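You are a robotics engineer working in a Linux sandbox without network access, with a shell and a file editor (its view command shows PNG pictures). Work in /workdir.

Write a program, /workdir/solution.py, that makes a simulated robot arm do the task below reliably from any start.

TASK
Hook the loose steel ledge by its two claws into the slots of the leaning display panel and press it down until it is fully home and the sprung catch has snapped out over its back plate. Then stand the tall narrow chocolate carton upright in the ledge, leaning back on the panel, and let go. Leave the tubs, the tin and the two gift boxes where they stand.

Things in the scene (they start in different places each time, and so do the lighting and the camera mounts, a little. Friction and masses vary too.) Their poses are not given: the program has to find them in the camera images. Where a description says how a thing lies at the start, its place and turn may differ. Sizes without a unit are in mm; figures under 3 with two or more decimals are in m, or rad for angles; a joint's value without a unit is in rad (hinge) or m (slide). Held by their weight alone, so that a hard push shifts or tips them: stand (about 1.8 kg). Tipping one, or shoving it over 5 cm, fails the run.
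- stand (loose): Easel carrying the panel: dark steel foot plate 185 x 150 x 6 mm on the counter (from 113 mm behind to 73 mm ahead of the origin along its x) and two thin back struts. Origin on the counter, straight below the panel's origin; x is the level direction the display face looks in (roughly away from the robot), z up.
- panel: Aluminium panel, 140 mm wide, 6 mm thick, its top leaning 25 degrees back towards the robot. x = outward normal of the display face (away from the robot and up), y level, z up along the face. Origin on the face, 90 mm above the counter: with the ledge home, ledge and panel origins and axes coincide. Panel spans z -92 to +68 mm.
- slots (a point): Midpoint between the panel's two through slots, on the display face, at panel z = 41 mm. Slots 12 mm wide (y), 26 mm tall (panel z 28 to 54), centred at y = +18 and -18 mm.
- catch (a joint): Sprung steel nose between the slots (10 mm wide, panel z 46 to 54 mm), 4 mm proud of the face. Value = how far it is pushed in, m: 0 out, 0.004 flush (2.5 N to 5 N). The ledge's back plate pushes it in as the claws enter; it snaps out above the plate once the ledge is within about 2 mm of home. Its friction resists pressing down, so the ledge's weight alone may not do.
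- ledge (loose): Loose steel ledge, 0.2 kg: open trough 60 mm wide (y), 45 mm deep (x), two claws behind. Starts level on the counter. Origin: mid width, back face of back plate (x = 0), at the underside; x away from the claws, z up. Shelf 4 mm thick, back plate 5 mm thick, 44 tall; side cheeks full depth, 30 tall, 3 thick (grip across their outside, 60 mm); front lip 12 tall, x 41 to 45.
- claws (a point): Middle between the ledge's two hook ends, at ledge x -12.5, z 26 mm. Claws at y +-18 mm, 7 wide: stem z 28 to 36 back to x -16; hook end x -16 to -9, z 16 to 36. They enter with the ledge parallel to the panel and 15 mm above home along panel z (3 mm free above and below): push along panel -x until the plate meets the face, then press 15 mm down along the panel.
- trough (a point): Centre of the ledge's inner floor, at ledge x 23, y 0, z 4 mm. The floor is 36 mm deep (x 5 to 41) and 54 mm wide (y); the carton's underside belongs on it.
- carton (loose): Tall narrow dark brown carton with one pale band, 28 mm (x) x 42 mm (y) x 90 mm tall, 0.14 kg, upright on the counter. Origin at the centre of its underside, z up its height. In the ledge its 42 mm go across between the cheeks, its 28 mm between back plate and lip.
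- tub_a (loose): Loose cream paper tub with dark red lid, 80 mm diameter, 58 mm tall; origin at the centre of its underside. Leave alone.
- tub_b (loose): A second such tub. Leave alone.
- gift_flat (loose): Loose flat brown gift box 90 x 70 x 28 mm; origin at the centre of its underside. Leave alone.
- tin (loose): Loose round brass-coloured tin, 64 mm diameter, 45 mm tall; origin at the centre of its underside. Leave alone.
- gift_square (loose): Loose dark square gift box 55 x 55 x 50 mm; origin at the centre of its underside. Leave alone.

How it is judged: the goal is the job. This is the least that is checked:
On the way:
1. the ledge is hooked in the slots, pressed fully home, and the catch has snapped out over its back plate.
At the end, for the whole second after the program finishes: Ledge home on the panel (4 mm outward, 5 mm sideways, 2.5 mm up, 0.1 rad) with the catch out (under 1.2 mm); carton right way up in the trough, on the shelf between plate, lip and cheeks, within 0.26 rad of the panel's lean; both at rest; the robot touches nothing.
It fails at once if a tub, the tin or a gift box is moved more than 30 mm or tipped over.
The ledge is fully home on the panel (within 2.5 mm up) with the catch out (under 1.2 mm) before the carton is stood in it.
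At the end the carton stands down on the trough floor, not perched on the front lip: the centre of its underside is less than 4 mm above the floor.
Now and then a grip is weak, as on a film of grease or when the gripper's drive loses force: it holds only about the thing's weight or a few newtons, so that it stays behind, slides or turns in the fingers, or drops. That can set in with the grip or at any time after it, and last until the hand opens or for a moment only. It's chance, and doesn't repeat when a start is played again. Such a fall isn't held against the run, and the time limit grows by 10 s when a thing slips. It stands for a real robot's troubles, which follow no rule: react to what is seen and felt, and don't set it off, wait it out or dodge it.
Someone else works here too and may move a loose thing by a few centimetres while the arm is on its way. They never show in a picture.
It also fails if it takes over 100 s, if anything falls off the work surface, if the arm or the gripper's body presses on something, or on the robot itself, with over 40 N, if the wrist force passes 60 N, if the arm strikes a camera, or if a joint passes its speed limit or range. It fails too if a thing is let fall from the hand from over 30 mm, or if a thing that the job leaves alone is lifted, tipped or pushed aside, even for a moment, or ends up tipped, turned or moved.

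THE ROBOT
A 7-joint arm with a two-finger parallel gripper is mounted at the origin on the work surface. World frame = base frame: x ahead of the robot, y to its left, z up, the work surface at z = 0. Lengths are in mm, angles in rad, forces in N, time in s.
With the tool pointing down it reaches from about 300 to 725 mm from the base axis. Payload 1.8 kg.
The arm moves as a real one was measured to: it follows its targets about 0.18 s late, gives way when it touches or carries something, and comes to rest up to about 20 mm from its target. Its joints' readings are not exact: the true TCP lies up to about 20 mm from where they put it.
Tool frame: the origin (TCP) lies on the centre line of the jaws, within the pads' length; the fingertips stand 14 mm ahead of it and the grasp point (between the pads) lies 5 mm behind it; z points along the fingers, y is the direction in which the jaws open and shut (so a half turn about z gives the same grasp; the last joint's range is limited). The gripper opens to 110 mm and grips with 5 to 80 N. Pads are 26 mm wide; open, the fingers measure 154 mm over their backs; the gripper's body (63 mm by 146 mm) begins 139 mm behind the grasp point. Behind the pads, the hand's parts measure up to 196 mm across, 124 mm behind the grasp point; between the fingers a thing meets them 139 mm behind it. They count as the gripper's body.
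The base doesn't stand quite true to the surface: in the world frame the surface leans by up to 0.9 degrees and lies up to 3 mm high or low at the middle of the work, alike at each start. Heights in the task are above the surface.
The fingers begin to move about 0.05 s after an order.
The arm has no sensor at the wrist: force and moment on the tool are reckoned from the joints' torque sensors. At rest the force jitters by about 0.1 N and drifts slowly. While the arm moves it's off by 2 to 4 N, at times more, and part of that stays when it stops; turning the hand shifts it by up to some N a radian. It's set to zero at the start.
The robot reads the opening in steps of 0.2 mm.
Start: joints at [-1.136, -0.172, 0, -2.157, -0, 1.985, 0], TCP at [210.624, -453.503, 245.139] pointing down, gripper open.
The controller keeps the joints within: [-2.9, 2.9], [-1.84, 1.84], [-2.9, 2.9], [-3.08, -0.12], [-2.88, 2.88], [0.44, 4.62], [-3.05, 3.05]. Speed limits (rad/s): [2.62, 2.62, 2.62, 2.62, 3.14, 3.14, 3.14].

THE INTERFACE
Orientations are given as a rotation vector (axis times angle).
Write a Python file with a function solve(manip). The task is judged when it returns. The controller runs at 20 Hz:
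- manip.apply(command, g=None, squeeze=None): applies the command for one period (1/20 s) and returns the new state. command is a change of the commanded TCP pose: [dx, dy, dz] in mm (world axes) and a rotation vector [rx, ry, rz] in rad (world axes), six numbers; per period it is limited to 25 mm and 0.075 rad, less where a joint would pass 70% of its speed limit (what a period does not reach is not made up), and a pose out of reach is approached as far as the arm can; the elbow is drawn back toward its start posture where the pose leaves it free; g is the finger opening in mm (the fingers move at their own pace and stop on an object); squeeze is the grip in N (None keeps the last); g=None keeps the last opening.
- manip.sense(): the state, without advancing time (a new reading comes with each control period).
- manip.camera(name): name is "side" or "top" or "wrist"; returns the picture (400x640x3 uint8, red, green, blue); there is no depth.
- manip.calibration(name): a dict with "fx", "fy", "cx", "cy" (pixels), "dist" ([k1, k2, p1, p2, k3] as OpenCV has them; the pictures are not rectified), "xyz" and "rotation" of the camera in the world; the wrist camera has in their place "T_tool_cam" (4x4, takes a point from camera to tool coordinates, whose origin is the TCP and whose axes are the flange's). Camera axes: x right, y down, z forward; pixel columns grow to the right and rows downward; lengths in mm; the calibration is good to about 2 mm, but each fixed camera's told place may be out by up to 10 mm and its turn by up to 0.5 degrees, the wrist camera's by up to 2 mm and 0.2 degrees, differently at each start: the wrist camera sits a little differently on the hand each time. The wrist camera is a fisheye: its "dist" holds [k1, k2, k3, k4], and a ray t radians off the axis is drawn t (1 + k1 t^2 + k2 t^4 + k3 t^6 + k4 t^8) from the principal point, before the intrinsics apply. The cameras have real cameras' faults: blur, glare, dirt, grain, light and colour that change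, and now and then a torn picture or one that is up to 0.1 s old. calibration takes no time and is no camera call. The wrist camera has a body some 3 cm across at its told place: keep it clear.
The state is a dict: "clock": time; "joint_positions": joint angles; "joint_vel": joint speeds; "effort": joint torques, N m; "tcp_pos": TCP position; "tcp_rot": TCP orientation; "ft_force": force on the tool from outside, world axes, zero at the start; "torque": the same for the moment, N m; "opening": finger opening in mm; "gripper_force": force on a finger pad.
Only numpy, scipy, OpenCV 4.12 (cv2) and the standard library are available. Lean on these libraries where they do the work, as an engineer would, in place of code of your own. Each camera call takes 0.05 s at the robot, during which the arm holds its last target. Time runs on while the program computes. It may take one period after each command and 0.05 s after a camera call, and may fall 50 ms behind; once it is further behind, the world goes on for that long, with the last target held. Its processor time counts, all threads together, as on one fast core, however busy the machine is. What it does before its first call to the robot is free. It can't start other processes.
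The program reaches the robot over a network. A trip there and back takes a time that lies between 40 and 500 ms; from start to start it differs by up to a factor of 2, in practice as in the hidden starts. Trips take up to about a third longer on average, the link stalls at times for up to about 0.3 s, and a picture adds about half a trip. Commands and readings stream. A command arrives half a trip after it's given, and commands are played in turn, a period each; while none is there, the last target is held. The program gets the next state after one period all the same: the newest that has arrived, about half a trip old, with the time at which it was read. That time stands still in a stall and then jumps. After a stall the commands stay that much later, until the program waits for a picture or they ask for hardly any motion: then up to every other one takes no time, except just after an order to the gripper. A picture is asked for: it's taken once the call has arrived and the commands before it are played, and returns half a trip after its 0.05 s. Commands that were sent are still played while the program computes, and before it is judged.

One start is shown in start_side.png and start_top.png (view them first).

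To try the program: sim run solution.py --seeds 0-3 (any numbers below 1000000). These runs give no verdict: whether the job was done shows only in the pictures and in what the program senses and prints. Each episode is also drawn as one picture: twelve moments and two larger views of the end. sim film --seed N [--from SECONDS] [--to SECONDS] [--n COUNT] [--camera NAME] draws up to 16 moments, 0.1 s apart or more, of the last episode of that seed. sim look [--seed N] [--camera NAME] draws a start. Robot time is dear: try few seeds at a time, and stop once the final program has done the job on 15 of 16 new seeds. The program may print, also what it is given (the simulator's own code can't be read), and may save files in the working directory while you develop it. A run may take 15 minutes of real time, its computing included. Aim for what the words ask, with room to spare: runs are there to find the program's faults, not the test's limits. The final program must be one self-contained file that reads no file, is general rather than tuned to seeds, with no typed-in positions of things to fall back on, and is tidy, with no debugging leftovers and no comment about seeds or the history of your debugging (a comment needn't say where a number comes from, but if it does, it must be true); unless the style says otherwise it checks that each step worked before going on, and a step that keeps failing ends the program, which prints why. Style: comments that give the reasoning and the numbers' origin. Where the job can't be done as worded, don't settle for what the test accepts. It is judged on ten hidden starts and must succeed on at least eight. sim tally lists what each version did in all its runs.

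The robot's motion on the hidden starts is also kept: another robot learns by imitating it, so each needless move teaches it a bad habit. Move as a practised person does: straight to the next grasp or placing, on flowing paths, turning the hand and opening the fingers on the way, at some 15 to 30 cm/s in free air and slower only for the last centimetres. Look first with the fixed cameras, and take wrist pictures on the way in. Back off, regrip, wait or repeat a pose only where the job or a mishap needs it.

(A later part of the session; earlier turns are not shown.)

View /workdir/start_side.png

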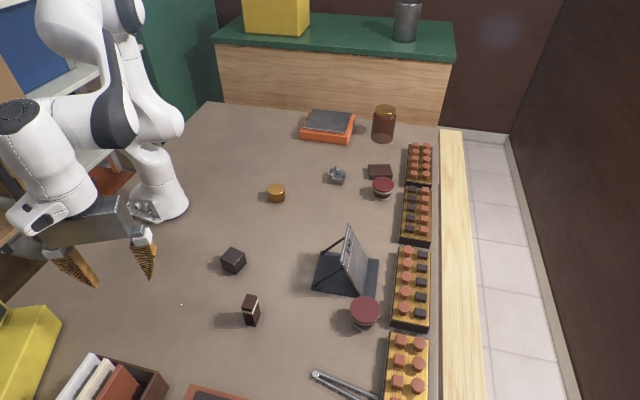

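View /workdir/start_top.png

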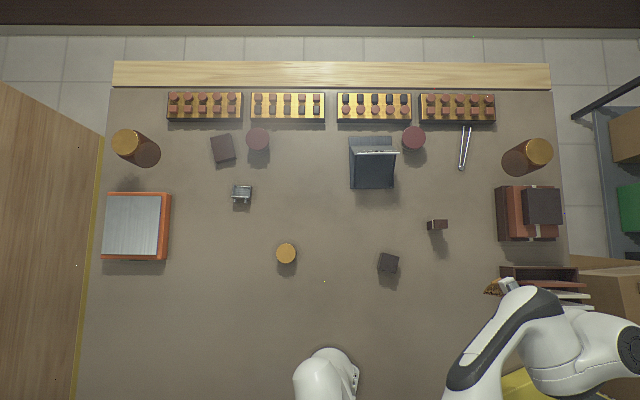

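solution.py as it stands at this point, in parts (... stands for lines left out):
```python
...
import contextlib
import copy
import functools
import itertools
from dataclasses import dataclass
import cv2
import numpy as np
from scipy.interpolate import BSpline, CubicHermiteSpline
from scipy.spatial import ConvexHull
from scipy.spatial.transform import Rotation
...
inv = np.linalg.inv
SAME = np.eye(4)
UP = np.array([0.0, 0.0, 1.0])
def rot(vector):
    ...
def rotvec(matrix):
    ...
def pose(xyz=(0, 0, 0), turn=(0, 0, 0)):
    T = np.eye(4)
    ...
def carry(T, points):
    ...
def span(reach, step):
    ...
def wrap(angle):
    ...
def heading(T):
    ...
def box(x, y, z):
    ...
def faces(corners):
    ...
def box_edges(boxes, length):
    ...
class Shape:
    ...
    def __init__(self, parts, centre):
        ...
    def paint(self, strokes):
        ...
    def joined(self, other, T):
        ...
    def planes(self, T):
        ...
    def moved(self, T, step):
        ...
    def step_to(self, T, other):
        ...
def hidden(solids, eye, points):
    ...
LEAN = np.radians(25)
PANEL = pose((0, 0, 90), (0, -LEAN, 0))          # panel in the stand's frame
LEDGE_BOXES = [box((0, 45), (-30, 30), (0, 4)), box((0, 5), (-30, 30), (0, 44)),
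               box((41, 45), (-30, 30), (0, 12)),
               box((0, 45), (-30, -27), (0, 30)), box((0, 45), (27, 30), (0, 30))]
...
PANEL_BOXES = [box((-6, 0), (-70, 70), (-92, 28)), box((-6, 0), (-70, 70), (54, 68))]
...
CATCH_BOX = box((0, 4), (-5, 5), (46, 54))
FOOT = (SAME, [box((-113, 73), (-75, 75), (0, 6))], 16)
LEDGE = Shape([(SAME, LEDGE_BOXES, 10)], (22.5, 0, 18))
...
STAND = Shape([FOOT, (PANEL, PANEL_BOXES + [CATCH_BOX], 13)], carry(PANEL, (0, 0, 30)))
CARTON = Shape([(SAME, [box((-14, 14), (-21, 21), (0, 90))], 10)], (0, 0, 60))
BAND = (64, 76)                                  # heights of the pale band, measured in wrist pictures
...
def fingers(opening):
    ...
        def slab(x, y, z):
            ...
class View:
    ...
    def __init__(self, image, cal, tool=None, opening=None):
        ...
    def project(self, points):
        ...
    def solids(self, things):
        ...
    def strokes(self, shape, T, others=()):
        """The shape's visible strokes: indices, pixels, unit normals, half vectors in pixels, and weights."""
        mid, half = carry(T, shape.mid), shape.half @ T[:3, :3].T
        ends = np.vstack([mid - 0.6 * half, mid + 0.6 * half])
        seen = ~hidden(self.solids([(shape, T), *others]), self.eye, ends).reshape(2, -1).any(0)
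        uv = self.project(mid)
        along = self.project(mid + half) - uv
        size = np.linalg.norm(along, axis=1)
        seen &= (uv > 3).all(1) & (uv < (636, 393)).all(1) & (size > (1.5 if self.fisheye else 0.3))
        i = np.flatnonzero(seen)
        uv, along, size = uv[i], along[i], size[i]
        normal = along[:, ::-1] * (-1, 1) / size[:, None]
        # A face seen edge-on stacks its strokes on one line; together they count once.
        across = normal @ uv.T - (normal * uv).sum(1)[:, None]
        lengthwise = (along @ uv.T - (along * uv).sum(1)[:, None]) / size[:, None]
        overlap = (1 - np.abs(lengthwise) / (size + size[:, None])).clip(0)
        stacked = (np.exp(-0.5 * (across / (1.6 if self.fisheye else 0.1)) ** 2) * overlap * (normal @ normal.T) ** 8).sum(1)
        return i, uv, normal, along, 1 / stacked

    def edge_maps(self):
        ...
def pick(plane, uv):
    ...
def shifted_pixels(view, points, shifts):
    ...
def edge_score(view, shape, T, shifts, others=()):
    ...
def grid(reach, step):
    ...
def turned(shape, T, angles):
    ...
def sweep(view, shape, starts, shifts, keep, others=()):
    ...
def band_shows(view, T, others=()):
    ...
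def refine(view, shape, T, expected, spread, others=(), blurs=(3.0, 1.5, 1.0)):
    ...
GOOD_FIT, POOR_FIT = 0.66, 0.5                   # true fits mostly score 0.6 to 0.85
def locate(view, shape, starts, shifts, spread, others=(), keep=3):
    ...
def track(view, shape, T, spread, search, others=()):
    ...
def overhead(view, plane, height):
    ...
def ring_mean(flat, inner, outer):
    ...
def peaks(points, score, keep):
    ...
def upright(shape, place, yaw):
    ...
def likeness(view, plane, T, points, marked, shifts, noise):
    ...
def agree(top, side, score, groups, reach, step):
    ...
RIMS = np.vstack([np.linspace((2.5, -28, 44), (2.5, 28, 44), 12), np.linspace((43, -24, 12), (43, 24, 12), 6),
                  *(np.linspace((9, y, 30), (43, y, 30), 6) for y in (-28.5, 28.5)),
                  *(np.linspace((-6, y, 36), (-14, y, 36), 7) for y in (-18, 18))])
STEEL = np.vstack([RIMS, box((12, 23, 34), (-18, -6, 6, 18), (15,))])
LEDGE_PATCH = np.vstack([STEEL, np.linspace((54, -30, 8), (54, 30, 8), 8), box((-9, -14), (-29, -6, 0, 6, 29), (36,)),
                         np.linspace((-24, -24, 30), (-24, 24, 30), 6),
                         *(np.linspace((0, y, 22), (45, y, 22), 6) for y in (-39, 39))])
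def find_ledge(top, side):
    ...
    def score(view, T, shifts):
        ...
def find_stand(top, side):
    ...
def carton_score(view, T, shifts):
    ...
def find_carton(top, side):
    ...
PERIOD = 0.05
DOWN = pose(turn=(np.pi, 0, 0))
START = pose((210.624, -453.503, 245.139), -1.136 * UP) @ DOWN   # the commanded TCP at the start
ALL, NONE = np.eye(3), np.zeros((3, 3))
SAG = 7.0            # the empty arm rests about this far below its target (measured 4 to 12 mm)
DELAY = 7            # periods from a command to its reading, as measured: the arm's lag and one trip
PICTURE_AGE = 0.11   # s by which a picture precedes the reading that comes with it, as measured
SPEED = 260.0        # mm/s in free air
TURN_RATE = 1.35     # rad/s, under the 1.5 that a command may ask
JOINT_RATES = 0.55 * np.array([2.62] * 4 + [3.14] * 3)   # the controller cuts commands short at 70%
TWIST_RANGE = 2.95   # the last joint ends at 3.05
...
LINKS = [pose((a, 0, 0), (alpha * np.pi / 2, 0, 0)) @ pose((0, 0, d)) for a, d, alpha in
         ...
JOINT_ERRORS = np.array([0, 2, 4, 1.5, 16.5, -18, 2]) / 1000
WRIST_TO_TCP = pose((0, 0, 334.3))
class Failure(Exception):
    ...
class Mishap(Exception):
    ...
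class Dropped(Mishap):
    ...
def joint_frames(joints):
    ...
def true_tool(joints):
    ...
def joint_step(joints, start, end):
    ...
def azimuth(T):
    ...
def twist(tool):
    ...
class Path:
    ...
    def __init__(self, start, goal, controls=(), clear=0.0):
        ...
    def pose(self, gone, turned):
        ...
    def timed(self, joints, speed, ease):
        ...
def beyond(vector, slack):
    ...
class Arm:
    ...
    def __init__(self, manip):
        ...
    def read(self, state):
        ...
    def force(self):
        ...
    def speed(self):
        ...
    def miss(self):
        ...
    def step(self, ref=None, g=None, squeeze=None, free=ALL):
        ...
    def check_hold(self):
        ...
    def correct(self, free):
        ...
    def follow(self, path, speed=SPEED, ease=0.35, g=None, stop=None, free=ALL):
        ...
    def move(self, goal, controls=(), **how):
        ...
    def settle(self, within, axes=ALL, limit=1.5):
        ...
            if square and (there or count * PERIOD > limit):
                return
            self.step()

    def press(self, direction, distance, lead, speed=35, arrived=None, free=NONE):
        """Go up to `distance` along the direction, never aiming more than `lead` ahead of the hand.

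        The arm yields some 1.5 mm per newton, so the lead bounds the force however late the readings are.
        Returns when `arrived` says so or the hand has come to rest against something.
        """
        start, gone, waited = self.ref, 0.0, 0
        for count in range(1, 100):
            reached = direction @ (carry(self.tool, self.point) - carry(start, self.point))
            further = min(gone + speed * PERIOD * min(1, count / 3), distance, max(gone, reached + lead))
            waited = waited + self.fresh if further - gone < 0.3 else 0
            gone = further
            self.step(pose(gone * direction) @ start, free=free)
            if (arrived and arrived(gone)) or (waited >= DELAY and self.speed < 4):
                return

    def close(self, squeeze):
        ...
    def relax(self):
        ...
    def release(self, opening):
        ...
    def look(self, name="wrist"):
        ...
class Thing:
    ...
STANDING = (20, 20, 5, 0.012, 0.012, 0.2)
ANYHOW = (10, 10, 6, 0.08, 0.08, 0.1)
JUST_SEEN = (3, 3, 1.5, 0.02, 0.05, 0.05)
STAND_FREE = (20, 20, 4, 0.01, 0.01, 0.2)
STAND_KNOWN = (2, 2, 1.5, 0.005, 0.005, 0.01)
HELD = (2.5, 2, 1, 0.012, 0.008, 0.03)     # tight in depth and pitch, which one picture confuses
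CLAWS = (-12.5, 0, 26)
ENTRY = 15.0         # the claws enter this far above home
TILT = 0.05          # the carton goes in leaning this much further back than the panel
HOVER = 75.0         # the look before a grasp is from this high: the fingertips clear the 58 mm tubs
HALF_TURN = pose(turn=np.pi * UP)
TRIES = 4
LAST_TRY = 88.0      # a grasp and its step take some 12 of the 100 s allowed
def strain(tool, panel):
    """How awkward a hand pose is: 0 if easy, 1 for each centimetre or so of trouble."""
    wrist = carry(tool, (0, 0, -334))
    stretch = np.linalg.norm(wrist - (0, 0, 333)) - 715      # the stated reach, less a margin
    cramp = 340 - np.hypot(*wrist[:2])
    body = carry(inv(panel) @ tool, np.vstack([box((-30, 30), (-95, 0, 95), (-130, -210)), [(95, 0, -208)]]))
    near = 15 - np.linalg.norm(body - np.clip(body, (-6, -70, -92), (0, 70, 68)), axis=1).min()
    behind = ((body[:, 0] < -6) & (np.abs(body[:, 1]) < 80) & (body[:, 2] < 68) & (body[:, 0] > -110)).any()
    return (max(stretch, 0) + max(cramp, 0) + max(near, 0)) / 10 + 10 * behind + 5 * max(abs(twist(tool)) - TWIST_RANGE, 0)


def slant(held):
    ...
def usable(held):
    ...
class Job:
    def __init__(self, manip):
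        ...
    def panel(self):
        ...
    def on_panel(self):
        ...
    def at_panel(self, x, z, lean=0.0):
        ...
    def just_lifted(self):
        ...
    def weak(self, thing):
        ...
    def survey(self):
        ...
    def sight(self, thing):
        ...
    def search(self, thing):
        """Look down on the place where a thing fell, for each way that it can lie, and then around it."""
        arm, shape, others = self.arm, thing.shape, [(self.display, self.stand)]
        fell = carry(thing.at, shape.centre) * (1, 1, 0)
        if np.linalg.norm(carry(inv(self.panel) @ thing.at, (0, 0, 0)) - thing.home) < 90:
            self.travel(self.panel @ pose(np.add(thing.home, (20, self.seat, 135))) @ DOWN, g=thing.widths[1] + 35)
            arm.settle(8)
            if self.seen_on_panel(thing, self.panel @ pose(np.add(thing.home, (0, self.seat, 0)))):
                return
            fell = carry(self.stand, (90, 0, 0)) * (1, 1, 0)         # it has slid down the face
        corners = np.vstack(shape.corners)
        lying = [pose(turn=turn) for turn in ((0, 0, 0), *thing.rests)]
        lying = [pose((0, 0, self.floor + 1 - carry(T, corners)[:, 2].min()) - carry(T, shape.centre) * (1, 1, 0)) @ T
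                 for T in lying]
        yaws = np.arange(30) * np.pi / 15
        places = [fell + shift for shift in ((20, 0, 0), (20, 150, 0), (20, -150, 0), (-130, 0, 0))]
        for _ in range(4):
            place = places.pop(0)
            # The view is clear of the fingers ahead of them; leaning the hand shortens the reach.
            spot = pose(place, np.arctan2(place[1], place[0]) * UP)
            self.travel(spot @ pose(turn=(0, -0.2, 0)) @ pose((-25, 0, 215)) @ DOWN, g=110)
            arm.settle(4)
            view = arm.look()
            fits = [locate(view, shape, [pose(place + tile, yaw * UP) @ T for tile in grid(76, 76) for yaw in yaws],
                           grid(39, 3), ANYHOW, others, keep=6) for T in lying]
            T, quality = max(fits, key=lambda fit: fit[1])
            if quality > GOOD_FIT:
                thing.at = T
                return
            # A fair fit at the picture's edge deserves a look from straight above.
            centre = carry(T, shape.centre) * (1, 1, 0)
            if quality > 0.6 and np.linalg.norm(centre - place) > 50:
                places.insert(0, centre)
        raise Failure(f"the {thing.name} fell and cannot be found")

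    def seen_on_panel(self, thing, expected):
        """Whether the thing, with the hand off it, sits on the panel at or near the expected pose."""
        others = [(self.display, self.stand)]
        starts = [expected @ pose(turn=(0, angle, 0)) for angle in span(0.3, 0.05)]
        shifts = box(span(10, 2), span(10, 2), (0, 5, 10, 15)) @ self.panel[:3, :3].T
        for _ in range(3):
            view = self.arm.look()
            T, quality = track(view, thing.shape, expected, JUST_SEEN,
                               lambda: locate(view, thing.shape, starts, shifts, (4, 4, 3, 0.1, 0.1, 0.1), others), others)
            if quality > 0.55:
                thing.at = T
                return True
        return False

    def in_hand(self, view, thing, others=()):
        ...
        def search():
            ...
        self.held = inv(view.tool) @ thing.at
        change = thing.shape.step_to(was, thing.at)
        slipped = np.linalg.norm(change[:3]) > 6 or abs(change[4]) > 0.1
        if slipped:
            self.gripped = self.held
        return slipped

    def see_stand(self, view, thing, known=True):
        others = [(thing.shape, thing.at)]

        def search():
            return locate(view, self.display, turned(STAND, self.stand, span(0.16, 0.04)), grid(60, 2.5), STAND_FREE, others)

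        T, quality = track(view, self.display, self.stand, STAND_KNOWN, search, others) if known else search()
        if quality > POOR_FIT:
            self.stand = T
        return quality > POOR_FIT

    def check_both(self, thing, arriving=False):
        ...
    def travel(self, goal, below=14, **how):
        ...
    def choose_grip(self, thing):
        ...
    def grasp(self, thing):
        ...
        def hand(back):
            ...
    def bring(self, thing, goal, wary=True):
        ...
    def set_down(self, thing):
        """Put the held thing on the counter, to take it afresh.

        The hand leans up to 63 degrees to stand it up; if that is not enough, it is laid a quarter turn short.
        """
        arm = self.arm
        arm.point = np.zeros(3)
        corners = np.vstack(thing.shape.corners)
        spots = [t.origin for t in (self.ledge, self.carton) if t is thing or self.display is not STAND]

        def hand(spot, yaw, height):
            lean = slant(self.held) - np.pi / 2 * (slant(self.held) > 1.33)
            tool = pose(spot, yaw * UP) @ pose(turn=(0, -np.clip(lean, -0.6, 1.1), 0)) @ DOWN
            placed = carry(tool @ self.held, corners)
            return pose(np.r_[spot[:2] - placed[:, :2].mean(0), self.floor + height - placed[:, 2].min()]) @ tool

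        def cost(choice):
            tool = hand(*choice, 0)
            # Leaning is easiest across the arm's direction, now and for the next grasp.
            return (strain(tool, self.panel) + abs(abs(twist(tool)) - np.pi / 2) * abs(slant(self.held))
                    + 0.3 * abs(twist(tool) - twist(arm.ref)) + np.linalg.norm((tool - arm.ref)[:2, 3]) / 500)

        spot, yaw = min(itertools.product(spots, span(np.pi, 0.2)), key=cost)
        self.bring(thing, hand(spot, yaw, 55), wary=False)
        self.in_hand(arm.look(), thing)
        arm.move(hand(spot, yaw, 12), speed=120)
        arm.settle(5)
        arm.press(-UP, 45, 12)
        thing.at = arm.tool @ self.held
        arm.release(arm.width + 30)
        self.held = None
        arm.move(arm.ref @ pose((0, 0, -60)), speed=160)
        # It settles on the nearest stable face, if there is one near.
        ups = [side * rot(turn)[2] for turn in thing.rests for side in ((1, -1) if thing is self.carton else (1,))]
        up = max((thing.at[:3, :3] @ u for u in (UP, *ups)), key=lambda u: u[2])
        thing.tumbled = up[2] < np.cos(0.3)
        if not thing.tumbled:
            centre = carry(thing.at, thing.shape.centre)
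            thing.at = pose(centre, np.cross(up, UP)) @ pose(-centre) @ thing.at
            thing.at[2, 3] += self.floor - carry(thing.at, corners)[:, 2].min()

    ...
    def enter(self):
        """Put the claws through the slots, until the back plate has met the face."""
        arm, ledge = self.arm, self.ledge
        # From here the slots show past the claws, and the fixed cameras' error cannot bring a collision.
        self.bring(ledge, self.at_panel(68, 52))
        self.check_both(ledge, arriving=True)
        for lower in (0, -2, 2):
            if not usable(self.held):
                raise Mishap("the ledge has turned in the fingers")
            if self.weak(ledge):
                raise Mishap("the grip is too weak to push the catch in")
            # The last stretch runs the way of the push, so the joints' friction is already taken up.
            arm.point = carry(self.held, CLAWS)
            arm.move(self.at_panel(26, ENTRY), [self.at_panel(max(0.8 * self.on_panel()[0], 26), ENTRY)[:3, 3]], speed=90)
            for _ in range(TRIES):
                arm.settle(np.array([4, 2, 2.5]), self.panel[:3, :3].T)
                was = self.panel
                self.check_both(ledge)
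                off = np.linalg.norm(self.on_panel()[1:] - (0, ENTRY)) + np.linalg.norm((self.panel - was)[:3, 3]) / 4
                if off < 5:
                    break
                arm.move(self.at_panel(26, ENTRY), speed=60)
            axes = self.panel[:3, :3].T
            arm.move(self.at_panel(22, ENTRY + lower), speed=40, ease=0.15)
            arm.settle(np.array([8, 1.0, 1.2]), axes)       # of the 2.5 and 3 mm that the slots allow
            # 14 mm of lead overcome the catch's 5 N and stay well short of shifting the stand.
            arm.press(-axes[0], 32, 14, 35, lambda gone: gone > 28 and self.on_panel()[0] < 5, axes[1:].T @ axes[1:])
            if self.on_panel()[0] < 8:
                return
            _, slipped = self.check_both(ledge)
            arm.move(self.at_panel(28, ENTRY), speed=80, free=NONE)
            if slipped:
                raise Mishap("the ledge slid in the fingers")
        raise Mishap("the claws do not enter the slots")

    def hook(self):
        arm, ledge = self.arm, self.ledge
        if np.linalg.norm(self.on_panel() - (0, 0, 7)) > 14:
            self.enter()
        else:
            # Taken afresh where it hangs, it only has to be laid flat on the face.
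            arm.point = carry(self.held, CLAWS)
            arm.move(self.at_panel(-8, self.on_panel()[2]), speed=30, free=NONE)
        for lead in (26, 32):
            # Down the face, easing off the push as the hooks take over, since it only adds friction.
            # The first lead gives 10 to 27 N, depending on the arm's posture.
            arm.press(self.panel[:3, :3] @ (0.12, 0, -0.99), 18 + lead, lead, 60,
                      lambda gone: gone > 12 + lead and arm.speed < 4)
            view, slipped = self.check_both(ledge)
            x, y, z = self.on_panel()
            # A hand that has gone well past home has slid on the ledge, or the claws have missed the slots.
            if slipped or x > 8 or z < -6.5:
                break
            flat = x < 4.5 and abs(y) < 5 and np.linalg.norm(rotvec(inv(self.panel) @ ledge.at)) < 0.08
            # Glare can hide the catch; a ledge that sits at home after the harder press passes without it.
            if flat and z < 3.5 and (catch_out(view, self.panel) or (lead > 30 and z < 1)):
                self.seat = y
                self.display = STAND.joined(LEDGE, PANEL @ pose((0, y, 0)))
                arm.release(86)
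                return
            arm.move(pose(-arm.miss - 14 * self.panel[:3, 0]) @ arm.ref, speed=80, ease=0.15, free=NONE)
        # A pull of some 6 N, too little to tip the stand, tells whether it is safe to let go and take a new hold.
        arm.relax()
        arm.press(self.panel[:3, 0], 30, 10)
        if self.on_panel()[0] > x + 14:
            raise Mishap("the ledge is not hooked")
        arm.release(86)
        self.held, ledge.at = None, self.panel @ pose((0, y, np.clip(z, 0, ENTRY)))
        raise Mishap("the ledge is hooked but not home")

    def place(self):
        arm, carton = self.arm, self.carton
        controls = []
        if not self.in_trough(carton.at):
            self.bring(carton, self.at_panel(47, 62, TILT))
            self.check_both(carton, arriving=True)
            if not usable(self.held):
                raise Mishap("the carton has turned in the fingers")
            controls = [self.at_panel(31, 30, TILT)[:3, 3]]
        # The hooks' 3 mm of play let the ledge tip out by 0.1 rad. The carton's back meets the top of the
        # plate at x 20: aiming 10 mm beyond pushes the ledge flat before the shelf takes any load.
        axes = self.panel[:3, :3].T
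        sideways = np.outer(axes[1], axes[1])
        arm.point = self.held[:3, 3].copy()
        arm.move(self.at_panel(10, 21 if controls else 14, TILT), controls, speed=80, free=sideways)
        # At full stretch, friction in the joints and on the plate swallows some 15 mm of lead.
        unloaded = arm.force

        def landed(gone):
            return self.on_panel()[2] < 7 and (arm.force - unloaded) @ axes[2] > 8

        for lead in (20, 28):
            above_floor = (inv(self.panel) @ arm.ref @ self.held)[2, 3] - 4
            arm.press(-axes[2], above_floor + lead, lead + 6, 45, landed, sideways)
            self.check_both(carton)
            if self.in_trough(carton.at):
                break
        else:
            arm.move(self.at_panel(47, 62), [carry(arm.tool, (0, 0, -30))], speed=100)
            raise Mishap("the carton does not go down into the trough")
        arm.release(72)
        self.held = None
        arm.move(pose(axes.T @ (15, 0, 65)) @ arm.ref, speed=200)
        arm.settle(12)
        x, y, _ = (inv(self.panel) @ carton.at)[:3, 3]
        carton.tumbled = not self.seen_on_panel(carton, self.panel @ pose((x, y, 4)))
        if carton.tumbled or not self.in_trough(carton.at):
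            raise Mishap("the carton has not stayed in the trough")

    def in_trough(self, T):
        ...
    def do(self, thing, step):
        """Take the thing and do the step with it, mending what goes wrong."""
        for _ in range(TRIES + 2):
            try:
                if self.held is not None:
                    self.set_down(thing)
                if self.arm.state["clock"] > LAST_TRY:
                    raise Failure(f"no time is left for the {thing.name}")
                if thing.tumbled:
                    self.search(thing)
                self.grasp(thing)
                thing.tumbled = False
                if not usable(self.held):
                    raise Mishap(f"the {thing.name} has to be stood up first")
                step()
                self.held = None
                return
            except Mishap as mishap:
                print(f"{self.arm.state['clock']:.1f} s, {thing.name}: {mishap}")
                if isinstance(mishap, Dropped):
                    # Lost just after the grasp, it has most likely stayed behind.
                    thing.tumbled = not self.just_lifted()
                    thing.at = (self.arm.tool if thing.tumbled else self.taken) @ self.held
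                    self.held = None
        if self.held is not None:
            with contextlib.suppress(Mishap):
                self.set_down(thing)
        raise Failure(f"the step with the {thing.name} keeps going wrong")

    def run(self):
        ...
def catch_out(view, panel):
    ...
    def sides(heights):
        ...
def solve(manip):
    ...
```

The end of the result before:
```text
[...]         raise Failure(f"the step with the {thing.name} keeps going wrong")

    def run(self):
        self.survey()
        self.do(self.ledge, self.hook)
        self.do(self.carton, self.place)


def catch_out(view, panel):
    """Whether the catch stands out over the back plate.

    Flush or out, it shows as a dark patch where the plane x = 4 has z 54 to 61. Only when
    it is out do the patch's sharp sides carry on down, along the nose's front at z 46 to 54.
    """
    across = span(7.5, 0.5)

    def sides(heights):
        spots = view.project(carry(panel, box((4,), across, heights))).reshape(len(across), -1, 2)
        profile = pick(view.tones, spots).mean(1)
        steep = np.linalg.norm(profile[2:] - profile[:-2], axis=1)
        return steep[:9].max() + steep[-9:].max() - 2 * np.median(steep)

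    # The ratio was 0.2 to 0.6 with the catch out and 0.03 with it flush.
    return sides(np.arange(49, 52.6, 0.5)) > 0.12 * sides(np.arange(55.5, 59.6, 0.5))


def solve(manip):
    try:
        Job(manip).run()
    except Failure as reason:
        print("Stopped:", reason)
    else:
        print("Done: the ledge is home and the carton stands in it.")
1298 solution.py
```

```bash
cd /workdir && cat > ed7.py <<'E'
def rep(a,b):
    global s
    assert s.count(a)==1,(s.count(a),a); s=s.replace(a,b)
s=open('p_job.py').read()
rep('''    return (max(stretch, 0) + max(cramp, 0) + max(near, 0)) / 10 + 10 * behind + 5 * max(abs(twist(tool)) - TWIST_RANGE, 0)
''','''    wound = abs(twist(tool)) - TWIST_RANGE
    return (max(stretch, 0) + max(cramp, 0) + max(near, 0)) / 10 + 10 * behind + 5 * max(wound, 0)
''')
rep('''            T, quality = track(view, thing.shape, expected, JUST_SEEN,
                               lambda: locate(view, thing.shape, starts, shifts, (4, 4, 3, 0.1, 0.1, 0.1), others), others)
''','''            search = functools.partial(locate, view, thing.shape, starts, shifts, (4, 4, 3, 0.1, 0.1, 0.1), others)
            T, quality = track(view, thing.shape, expected, JUST_SEEN, search, others)
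''')
rep('''    def see_stand(self, view, thing, known=True):
        others = [(thing.shape, thing.at)]

        def search():
            return locate(view, self.display, turned(STAND, self.stand, span(0.16, 0.04)), grid(60, 2.5), STAND_FREE, others)

''','''    def see_stand(self, view, thing, known):
        """Measure the stand's pose past the held thing. Returns whether it showed."""
        others, starts = [(thing.shape, thing.at)], turned(STAND, self.stand, span(0.16, 0.04))
        search = functools.partial(locate, view, self.display, starts, grid(60, 2.5), STAND_FREE, others)
''')
rep('''            arm.move(self.at_panel(26, ENTRY), [self.at_panel(max(0.8 * self.on_panel()[0], 26), ENTRY)[:3, 3]], speed=90)
''','''            in_line = self.at_panel(max(0.8 * self.on_panel()[0], 26), ENTRY)
            arm.move(self.at_panel(26, ENTRY), [in_line[:3, 3]], speed=90)
''')
rep("carry(inv(self.panel) @ thing.at, (0, 0, 0)) - thing.home","(inv(self.panel) @ thing.at)[:3, 3] - thing.home")
rep("# The first lead gives 10 to 27 N, depending","# The first lead gave up to 27 N, depending")
rep("# A pull of some 6 N, too little to tip the stand, tells","# A light pull, too little to tip the stand, tells")
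rep('''    def hook(self):
''','''    def hook(self):
        """Hang the held ledge in the slots, press it home and let go once the catch is seen to be out."""
''')
rep('''    def place(self):
''','''    def place(self):
        """Stand the held carton in the trough, let go, and look whether it has stayed."""
''')
rep('''        for _ in range(TRIES + 2):
            try:''','''        for _ in range(TRIES + 2):       # standing up a fallen thing can use two tries
            try:''')
rep('''                print(f"{self.arm.state['clock']:.1f} s, {thing.name}: {mishap}")
''','''                why = str(mishap)
                print(f"{self.arm.state['clock']:.1f} s, {thing.name}: {why}")
''')
rep('keeps going wrong")','keeps going wrong ({why})")')
rep('''        # It settles on the nearest stable face''','''        # It settles on the nearest stable face''')
open('p_job.py','w').write(s)
s=open('p_arm.py').read()
rep("yields some 1.5 mm per newton","yields 1 to 4 mm per newton")
open('p_arm.py','w').write(s)
s=open('p_vis.py').read()
rep('''        stacked = (np.exp(-0.5 * (across / (1.6 if self.fisheye else 0.1)) ** 2) * overlap * (normal @ normal.T) ** 8).sum(1)
''','''        close = np.exp(-0.5 * (across / (1.6 if self.fisheye else 0.1)) ** 2)
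        stacked = (close * overlap * (normal @ normal.T) ** 8).sum(1)
''')
open('p_vis.py','w').write(s)
E
python ed7.py; cat p_vis.py p_fix.py p_arm.py p_job.py > solution.py; awk 'length>120{print FILENAME": "FNR": "length}' solution.py; python -m pyflakes solution.py; sim run solution.py --seeds 100-105 | sed 's/(forces smoothed.*limit)//' | tee v1.txt
```

```text
seed 100: ran (30.24 s, 1.25 s of it while the program computed)
  peaks : {'wrist_N': 13.11, 'joint_speed': 0.52}
  printed:
    Done: the ledge is home and the carton stands in it.
seed 101: ran (28.02 s, 0.9 s of it while the program computed)
  peaks : {'wrist_N': 14.47, 'joint_speed': 0.29}
  printed:
    Done: the ledge is home and the carton stands in it.
seed 102: ran (30.61 s, 1.15 s of it while the program computed)
  peaks : {'wrist_N': 14.69, 'joint_speed': 0.45}; upsets: ['ledge was moved 26 mm at 2.1 s']
  printed:
    Done: the ledge is home and the carton stands in it.
seed 103: ran (32.79 s, 0.96 s of it while the program computed)
  peaks : {'wrist_N': 10.99, 'joint_speed': 0.57}; upsets: ['ledge was moved 18 mm at 4.7 s']
  printed:
    Done: the ledge is home and the carton stands in it.
seed 104: ran (28.65 s, 0.78 s of it while the program computed)
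  peaks : {'wrist_N': 12.69, 'joint_speed': 0.33}
  printed:
    Done: the ledge is home and the carton stands in it.
seed 105: ran (56.3 s, 1.93 s of it while the program computed)
  peaks : {'wrist_N': 17.05, 'joint_speed': 0.41}; upsets: ['ledge was moved 29 mm at 2.4 s']
  printed:
    15.8 s, ledge: the ledge is hooked but not home
    24.1 s, ledge: the ledge is not hooked
    24.9 s, ledge: it has slipped out of the fingers
    Done: the ledge is home and the carton stands in it.
seed 100 drawn, picture: /workdir/pics/film_75_100.png
seed 101 drawn, picture: /workdir/pics/film_75_101.png
seed 102 drawn, picture: /workdir/pics/film_75_102.png
seed 103 drawn, picture: /workdir/pics/film_75_103.png
seed 104 drawn, picture: /workdir/pics/film_75_104.png
seed 105 drawn, picture: /workdir/pics/film_75_105.png
6 run
```

```bash
cd /workdir && cat > ends.py <<'E'
import cv2,sys,glob,os,numpy as np
O=[]
for s in sys.argv[1:]:
    f=max(glob.glob(f'pics/film_*_{s}.png'),key=os.path.getmtime); im=cv2.imread(f)[675:]
    a=cv2.resize(im[170:370,200:400],(450,450),interpolation=cv2.INTER_CUBIC); b=im[:,690:1110]
    cv2.putText(a,s,(5,20),0,.7,(0,255,255),2); O.append(np.hstack([a,b]))
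while len(O)%2: O.append(O[0]*0)
cv2.imwrite('m0.png',np.vstack([np.hstack(O[i:i+2]) for i in range(0,len(O),2)]))
E
python ends.py 100 101 102 103 104 105; sim film --seed 105 --from 11 --to 41 --n 16 --camera wrist
```

View /workdir/m0.png

```text
picture: /workdir/pics/part_2_105.png
```

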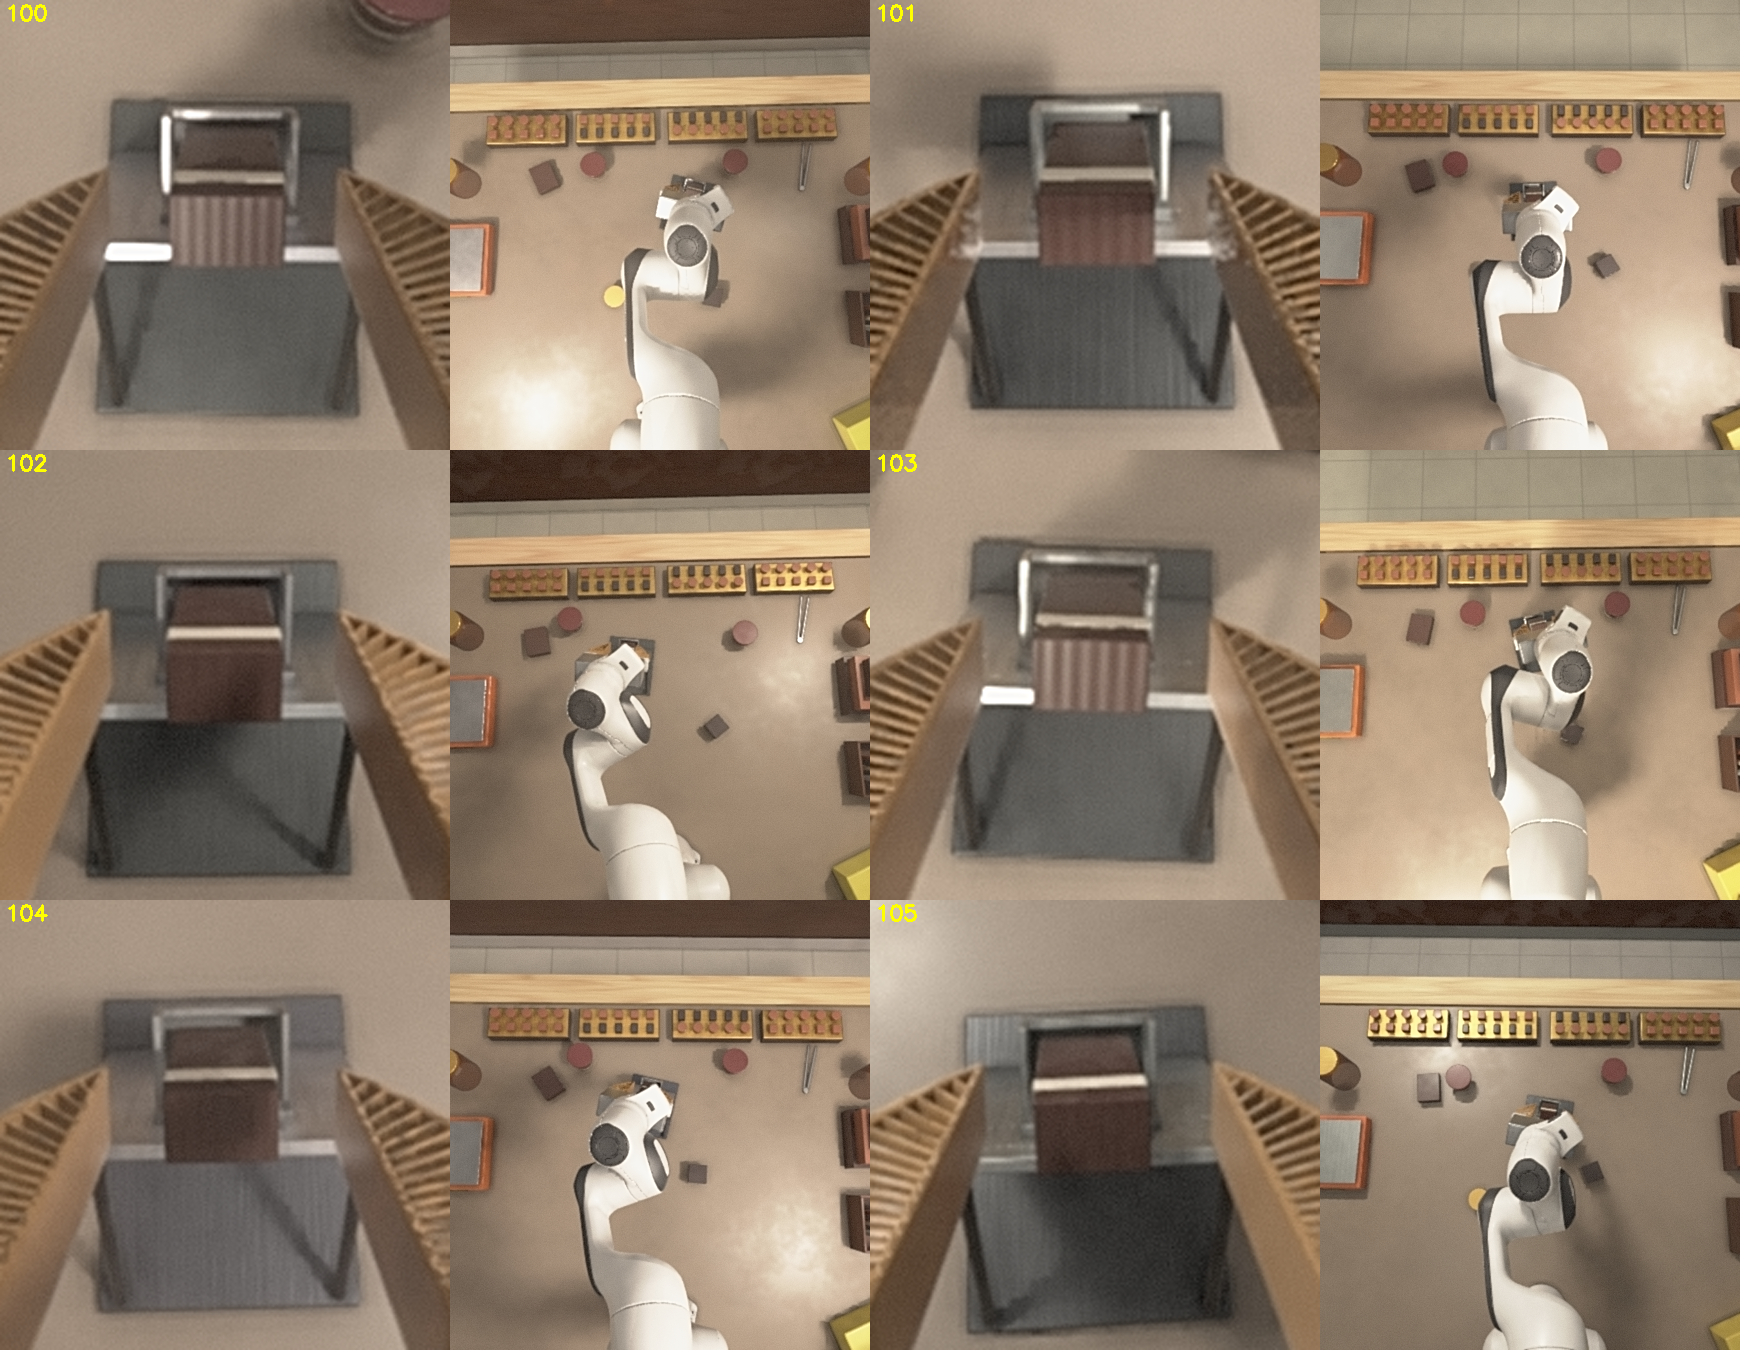

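View /workdir/pics/part_2_105.png

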